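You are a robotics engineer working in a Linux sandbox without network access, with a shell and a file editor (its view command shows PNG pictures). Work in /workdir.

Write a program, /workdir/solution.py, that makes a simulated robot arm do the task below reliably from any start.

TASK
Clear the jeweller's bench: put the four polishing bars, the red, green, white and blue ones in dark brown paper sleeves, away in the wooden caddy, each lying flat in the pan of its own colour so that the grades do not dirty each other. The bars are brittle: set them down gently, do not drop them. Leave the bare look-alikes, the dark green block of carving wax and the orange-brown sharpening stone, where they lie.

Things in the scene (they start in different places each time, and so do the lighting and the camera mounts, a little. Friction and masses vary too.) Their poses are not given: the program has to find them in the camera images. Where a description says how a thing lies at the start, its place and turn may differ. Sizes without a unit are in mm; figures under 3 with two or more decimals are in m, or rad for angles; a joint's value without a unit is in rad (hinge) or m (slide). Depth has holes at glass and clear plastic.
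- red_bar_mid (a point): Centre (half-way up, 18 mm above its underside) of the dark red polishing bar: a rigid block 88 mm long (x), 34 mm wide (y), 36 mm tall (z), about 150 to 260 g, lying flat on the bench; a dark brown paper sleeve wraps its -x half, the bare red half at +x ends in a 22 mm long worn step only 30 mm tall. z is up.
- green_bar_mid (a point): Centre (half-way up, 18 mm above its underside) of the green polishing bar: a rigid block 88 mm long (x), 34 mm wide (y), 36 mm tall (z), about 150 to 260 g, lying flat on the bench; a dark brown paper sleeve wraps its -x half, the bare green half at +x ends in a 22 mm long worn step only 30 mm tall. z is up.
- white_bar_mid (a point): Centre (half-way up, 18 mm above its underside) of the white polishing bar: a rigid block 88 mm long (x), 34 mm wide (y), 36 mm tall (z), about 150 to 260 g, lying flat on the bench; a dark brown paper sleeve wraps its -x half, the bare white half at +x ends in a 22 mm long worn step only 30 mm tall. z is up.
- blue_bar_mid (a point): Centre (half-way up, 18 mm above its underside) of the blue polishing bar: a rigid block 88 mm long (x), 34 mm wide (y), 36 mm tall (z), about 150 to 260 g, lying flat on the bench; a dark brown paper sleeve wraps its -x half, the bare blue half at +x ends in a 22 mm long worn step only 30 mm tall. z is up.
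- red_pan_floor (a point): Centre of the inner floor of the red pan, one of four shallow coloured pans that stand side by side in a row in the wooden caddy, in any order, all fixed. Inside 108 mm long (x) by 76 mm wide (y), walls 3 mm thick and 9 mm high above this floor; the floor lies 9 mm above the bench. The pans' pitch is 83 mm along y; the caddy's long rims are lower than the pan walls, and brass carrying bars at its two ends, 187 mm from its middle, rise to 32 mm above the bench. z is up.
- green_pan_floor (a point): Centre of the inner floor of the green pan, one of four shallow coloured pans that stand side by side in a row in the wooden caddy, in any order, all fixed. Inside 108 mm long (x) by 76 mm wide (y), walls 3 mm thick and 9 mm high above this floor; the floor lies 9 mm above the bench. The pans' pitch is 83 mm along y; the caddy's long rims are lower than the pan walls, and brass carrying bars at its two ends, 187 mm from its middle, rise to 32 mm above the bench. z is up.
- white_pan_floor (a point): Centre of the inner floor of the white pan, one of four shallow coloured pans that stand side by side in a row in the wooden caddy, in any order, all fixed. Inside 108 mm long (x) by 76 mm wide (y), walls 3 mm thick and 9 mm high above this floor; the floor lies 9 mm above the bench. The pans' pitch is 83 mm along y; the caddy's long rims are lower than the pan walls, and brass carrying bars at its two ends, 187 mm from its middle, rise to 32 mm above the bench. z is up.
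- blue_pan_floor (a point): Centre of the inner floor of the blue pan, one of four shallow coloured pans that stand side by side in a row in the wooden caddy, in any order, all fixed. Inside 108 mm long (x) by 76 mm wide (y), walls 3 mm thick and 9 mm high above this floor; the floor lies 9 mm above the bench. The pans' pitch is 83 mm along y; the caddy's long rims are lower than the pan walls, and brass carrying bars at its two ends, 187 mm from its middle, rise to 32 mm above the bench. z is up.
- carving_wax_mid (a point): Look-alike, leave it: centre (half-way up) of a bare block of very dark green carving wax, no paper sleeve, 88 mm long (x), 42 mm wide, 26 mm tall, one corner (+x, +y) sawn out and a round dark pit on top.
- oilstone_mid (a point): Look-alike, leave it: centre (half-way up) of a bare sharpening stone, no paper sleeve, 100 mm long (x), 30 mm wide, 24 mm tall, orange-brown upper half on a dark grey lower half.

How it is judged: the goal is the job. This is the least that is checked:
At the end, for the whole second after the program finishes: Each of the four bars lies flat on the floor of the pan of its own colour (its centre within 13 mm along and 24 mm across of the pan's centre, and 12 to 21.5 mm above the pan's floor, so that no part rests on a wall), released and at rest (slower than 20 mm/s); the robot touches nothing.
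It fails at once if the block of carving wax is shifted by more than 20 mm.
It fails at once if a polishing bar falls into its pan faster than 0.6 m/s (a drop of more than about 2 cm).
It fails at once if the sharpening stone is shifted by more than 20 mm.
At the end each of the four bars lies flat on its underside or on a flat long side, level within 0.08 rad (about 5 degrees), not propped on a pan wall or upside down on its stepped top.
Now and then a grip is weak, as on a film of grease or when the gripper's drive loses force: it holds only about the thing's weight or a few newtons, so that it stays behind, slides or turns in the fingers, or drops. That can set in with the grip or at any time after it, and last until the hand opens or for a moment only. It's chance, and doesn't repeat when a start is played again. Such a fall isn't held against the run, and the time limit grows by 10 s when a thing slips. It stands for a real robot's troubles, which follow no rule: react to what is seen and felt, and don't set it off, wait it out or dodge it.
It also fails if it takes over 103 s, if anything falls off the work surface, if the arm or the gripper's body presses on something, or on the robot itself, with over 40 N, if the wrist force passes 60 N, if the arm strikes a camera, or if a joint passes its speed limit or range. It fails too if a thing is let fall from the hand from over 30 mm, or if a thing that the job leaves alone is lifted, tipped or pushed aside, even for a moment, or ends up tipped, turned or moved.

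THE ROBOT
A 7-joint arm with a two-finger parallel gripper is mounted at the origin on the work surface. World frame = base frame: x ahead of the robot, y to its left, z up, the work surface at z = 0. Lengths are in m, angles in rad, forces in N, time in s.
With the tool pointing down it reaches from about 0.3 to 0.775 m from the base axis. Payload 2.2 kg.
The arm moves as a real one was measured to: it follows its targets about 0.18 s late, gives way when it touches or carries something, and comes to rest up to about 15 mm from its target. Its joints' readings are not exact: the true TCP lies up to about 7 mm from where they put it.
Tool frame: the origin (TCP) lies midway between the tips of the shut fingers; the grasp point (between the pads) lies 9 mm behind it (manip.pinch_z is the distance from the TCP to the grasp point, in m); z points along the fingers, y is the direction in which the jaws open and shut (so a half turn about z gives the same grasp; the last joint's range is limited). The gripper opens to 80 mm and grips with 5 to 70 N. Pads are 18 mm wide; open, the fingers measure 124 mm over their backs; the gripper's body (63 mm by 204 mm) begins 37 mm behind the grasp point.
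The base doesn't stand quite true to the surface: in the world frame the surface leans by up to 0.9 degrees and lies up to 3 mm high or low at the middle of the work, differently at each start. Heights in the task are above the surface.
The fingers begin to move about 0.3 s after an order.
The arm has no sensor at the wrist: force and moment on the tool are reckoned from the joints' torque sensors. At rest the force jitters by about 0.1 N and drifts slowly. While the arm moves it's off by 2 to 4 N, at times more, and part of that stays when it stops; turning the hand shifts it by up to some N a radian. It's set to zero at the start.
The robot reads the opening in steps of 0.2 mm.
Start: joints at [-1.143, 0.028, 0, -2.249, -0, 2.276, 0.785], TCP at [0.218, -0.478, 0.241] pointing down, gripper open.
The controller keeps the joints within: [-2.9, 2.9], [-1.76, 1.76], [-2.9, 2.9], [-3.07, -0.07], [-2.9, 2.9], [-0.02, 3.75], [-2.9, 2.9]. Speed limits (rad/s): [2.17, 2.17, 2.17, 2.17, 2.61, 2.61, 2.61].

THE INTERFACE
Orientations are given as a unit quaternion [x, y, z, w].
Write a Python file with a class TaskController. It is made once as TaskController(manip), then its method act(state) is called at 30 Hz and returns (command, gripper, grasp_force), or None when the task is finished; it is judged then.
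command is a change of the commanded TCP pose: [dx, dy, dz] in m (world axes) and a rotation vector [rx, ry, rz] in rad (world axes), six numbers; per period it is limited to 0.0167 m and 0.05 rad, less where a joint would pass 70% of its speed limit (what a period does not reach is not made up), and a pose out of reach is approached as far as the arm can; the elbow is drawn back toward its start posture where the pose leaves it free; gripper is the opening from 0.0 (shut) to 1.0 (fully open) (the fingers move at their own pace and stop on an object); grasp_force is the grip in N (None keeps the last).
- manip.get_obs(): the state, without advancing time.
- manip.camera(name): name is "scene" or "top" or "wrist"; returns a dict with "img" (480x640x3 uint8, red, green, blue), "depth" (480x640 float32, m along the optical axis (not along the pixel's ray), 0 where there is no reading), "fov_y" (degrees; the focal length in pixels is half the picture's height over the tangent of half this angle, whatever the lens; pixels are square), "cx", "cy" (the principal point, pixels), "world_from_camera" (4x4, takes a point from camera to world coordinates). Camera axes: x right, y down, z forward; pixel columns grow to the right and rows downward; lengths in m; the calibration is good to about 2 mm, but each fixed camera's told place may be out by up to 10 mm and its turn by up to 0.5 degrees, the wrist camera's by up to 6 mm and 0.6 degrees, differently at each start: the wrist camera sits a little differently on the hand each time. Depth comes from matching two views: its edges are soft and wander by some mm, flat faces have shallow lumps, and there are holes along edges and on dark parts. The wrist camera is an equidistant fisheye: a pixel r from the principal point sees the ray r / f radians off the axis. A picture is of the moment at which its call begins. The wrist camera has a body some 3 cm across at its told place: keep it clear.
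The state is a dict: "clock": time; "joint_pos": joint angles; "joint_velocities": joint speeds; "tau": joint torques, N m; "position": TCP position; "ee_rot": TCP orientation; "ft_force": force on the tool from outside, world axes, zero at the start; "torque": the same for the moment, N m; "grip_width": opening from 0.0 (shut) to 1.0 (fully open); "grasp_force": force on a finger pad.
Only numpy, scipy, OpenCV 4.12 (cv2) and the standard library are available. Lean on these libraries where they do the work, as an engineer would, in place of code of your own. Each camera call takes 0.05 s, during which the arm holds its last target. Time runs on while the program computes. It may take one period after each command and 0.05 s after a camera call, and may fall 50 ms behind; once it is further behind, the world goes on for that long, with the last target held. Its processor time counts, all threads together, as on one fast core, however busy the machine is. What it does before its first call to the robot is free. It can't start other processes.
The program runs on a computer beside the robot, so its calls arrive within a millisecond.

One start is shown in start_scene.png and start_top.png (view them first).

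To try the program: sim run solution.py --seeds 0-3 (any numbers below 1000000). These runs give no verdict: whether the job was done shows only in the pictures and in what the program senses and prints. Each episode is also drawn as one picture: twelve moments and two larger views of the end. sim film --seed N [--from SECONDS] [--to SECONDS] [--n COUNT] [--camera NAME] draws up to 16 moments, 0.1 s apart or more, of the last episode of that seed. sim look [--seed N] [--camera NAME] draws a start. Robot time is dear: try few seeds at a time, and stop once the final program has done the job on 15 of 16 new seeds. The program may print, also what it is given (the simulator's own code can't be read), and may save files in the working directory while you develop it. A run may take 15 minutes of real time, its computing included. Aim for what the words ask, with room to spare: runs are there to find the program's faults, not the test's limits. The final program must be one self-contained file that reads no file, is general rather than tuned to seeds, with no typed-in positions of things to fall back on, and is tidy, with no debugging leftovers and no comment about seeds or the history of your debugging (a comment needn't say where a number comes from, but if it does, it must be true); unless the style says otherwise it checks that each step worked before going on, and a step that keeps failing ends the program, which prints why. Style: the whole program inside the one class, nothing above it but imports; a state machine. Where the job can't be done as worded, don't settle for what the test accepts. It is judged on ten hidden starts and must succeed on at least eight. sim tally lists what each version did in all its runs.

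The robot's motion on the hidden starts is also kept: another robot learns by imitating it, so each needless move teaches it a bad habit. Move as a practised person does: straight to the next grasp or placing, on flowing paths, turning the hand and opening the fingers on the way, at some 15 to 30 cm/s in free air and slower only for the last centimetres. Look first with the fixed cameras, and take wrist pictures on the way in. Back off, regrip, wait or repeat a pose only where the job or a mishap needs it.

View /workdir/start_scene.png

View /workdir/start_top.png

```bash
cd /workdir; ls -la; sim --help; sim run --help; sim look --help; sim film --help; nproc; python3 -V
```

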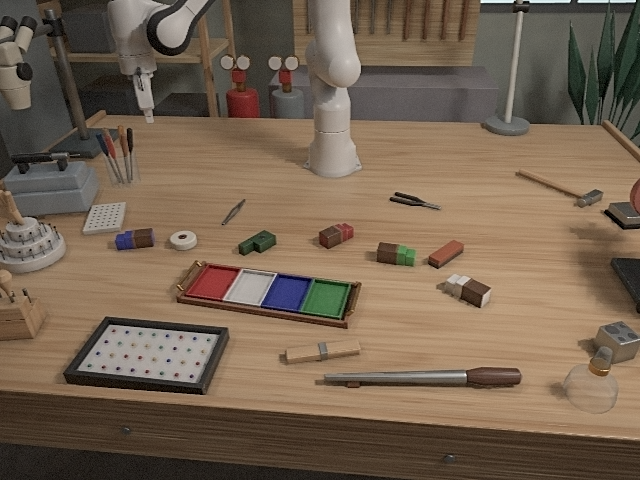

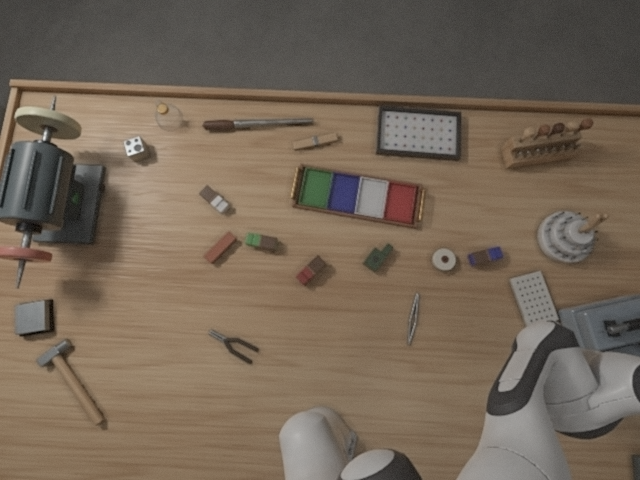

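```text
total 848
drwxr-xr-x  3 agent agent   4096 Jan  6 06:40 .
drwxr-xr-x 23 root  root    4096 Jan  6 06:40 ..
drwxr-xr-x  2 agent agent   4096 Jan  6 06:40 pics
-rw-r--r--  1 agent agent 453679 Jan  1  1970 start_scene.png
-rw-r--r--  1 agent agent 400770 Jan  1  1970 start_top.png
usage: sim [-h] {run,look,film,tally} ...

positional arguments:
  {run,look,film,tally}

options:
  -h, --help            show this help message and exit
usage: sim run [-h] [--seeds SEEDS] [--film] program

positional arguments:
  program

options:
  -h, --help     show this help message and exit
  --seeds SEEDS
  --film
usage: sim look [-h] [--seed SEED] [--camera CAMERA]

options:
  -h, --help       show this help message and exit
  --seed SEED
  --camera CAMERA
usage: sim film [-h] [--seed SEED] [--from START] [--to STOP] [--n N]
                [--camera CAMERA]

options:
  -h, --help       show this help message and exit
  --seed SEED
  --from START
  --to STOP
  --n N
  --camera CAMERA
4
Python 3.13.15
```

```bash
cd /workdir; mkdir -p data; cat > grab.py <<'E'
import numpy as np, pickle, time, os
class TaskController:
    def __init__(self, manip):
        self.m=manip
        print([a for a in dir(manip) if not a.startswith('_')], manip.pinch_z)
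    def act(self, s):
        d={n:self.m.camera(n) for n in ('top','scene','wrist')}
        d['s']=s
        k=len(os.listdir('data'))
        pickle.dump(d,open('data/s%03d_%d.pkl'%(k,os.getpid()),'wb'))
        print(k,s)
        for n in ('top','scene','wrist'):
            print(n,{a:b for a,b in d[n].items() if a not in('img','depth')})
        return None
E
sim run grab.py --seeds 0-1; ls data pics
```

```text
seed 0: ran (1.45 s)
  peaks (forces smoothed over 0.04 s; joint_speed as a share of its limit): {'wrist_N': 0.09, 'joint_speed': 0.0}
  printed:
    ['MotionError', 'camera', 'get_obs', 'pinch_z'] 0.0088
    1 {'clock': 0.0, 'joint_pos': array([-1.14309734e+00,  2.64833705e-02,  1.24335417e-04, -2.24801417e+00,
            5.83337106e-08,  2.27614963e+00,  7.85409166e-01]), 'joint_velocities': array([-0.00188783, -0.00142899, -0.0019662 , -0.00061584,  0.0008033 ,
            0.00299993,  0.00014619]), 'tau': array([ -0.11890431, -28.70833696,  -0.05920847,  20.76779725,
             0.47924759,   2.22486473,   0.22063995]), 'position': array([ 0.21796911, -0.47801315,  0.24208765]), 'ee_rot': array([ 8.41094283e-01, -5.40887904e-01,  6.95691063e-04,  4.45386907e-04]), 'ft_force': array([0., 0., 0.]), 'torque': array([-0.00156379, -0.00101152, -0.00235219]), 'grasp_force': 0.0, 'grip_width': 1.0002484472049689}
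    top {'fov_y': 60.508515184263125, 'cx': 319.91577366570544, 'cy': 234.06931206715944, 'world_from_camera': array([[-0.02791663, -0.97691673,  0.21178847,  0.28318791],
           [-0.99955141,  0.02958006,  0.00468938, -0.0059229 ],
           [-0.01084585, -0.21156255, -0.97730428,  1.16941002],
           [ 0.        ,  0.        ,  0.        ,  1.        ]])}
    scene {'fov_y': 50.69177384865422, 'cx': 317.2068774108561, 'cy': 245.5510800567571, 'world_from_camera': array([[-0.10977801,  0.56148989, -0.82016943,  1.46373864],
           [ 0.99379506,  0.07685829, -0.08040009,  0.11043837],
           [ 0.01789299, -0.82390649, -0.56644323,  0.70986025],
           [ 0.        ,  0.        ,  0.        ,  1.        ]])}
    wrist {'fov_y': 61.60710408727092, 'cx': 322.34275235915135, 'cy': 238.8006446573564, 'world_from_camera': array([[-9.09988061e-01, -3.90886603e-01, -1.38309046e-01,
             2.55144930e-01],
           [-4.14634451e-01,  8.57857042e-01,  3.03577942e-01,
            -5.40482340e-01],
           [-1.51614601e-05,  3.33599998e-01, -9.42714719e-01,
             3.34645297e-01],
           [ 0.00000000e+00,  0.00000000e+00,  0.00000000e+00,
             1.00000000e+00]])}
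seed 1: ran (1.45 s)
  peaks (forces smoothed over 0.04 s; joint_speed as a share of its limit): {'wrist_N': 0.06, 'joint_speed': 0.0}
  printed:
    ['MotionError', 'camera', 'get_obs', 'pinch_z'] 0.0088
    0 {'clock': 0.0, 'joint_pos': array([-1.14309889e+00,  2.64852347e-02,  1.01191746e-04, -2.24802259e+00,
            1.67676513e-06,  2.27616478e+00,  7.85397572e-01]), 'joint_velocities': array([-0.00161621, -0.00012331,  0.00195425,  0.00172814,  0.00105891,
            0.00162547,  0.00076825]), 'tau': array([  0.32673202, -28.7578774 ,   0.38227384,  20.75944942,
             0.49332008,   2.22666628,   0.21986423]), 'position': array([ 0.21795732, -0.47801824,  0.24208435]), 'ee_rot': array([ 8.41090458e-01, -5.40893849e-01,  6.97897089e-04,  4.46454555e-04]), 'ft_force': array([0., 0., 0.]), 'torque': array([ 0.00232116, -0.00531071,  0.00157123]), 'grasp_force': 0.0, 'grip_width': 1.0002484472049689}
    top {'fov_y': 60.508515184263125, 'cx': 319.91577366570544, 'cy': 234.06931206715944, 'world_from_camera': array([[-0.03956935, -0.97733426,  0.20797118,  0.27516973],
           [-0.99915686,  0.04098073,  0.00248054,  0.01689839],
           [-0.01094712, -0.20769768, -0.97813181,  1.18761673],
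           [ 0.        ,  0.        ,  0.        ,  1.        ]])}
    scene {'fov_y': 50.69177384865422, 'cx': 317.2068774108561, 'cy': 245.5510800567571, 'world_from_camera': array([[-0.0816187 ,  0.53738825, -0.83937611,  1.47624149],
           [ 0.99661323,  0.05247461, -0.06331254,  0.0966571 ],
           [ 0.01002252, -0.84170083, -0.53985115,  0.65229572],
           [ 0.        ,  0.        ,  0.        ,  1.        ]])}
    wrist {'fov_y': 61.60710408727092, 'cx': 322.34275235915135, 'cy': 238.8006446573564, 'world_from_camera': array([[-9.09997142e-01, -3.90867735e-01, -1.38302621e-01,
             2.55130931e-01],
           [-4.14614521e-01,  8.57865858e-01,  3.03580250e-01,
            -5.40487780e-01],
           [-1.46284348e-05,  3.33599435e-01, -9.42714918e-01,
             3.34645476e-01],
           [ 0.00000000e+00,  0.00000000e+00,  0.00000000e+00,
             1.00000000e+00]])}
2 run
data:
s000_869.pkl
s001_868.pkl

pics:
```

```bash
cd /workdir; mv data/s001_868.pkl data/seed0.pkl; mv data/s000_869.pkl data/seed1.pkl; cat > grab.py <<'E'
import numpy as np, pickle, time, os
class TaskController:
    def __init__(self, manip):
        self.m=manip
    def act(self, s):
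        d={n:self.m.camera(n) for n in ('top','scene','wrist')}
        d['s']=s
        f='data/p%d_%d.pkl'%(os.getpid(),time.time()*1000%1e7)
        pickle.dump(d,open(f,'wb'))
        print(f)
        return None
E
sim run grab.py --seeds 2-11 > o.txt; python3 - <<'E'
import re,os
t=open('o.txt').read()
for s,f in re.findall(r'seed (\d+):.*?(data/p\S+)',t,re.S): os.rename(f,f'data/seed{s}.pkl')
E
ls data
python3 - <<'E'
import pickle,cv2,numpy as np
D=[pickle.load(open(f'data/seed{i}.pkl','rb')) for i in range(12)]
for k in range(2):
  ims=[d['top']['img'][60:400,:,::-1] for d in D[k*6:k*6+6]]
  cv2.imwrite(f'm{k}.png',np.vstack([np.hstack(ims[i*2:i*2+2]) for i in range(3)]))
d=D[0]
o=[]
for n in('top','scene','wrist'):
  z=d[n]['depth']; v=z[z>0]; lo,hi=np.percentile(v,[3,80])
  c=cv2.applyColorMap(np.clip((z-lo)/(hi-lo)*255,0,255).astype('u1'),cv2.COLORMAP_TURBO); c[z==0]=0
  o.append(np.vstack([d[n]['img'][...,::-1],c]))
cv2.imwrite('d.png',np.hstack(o))
E
```

View /workdir/m0.png

View /workdir/m1.png

View /workdir/d.png

```text
seed0.pkl
seed1.pkl
seed10.pkl
seed11.pkl
seed2.pkl
seed3.pkl
seed4.pkl
seed5.pkl
seed6.pkl
seed7.pkl
seed8.pkl
seed9.pkl
```

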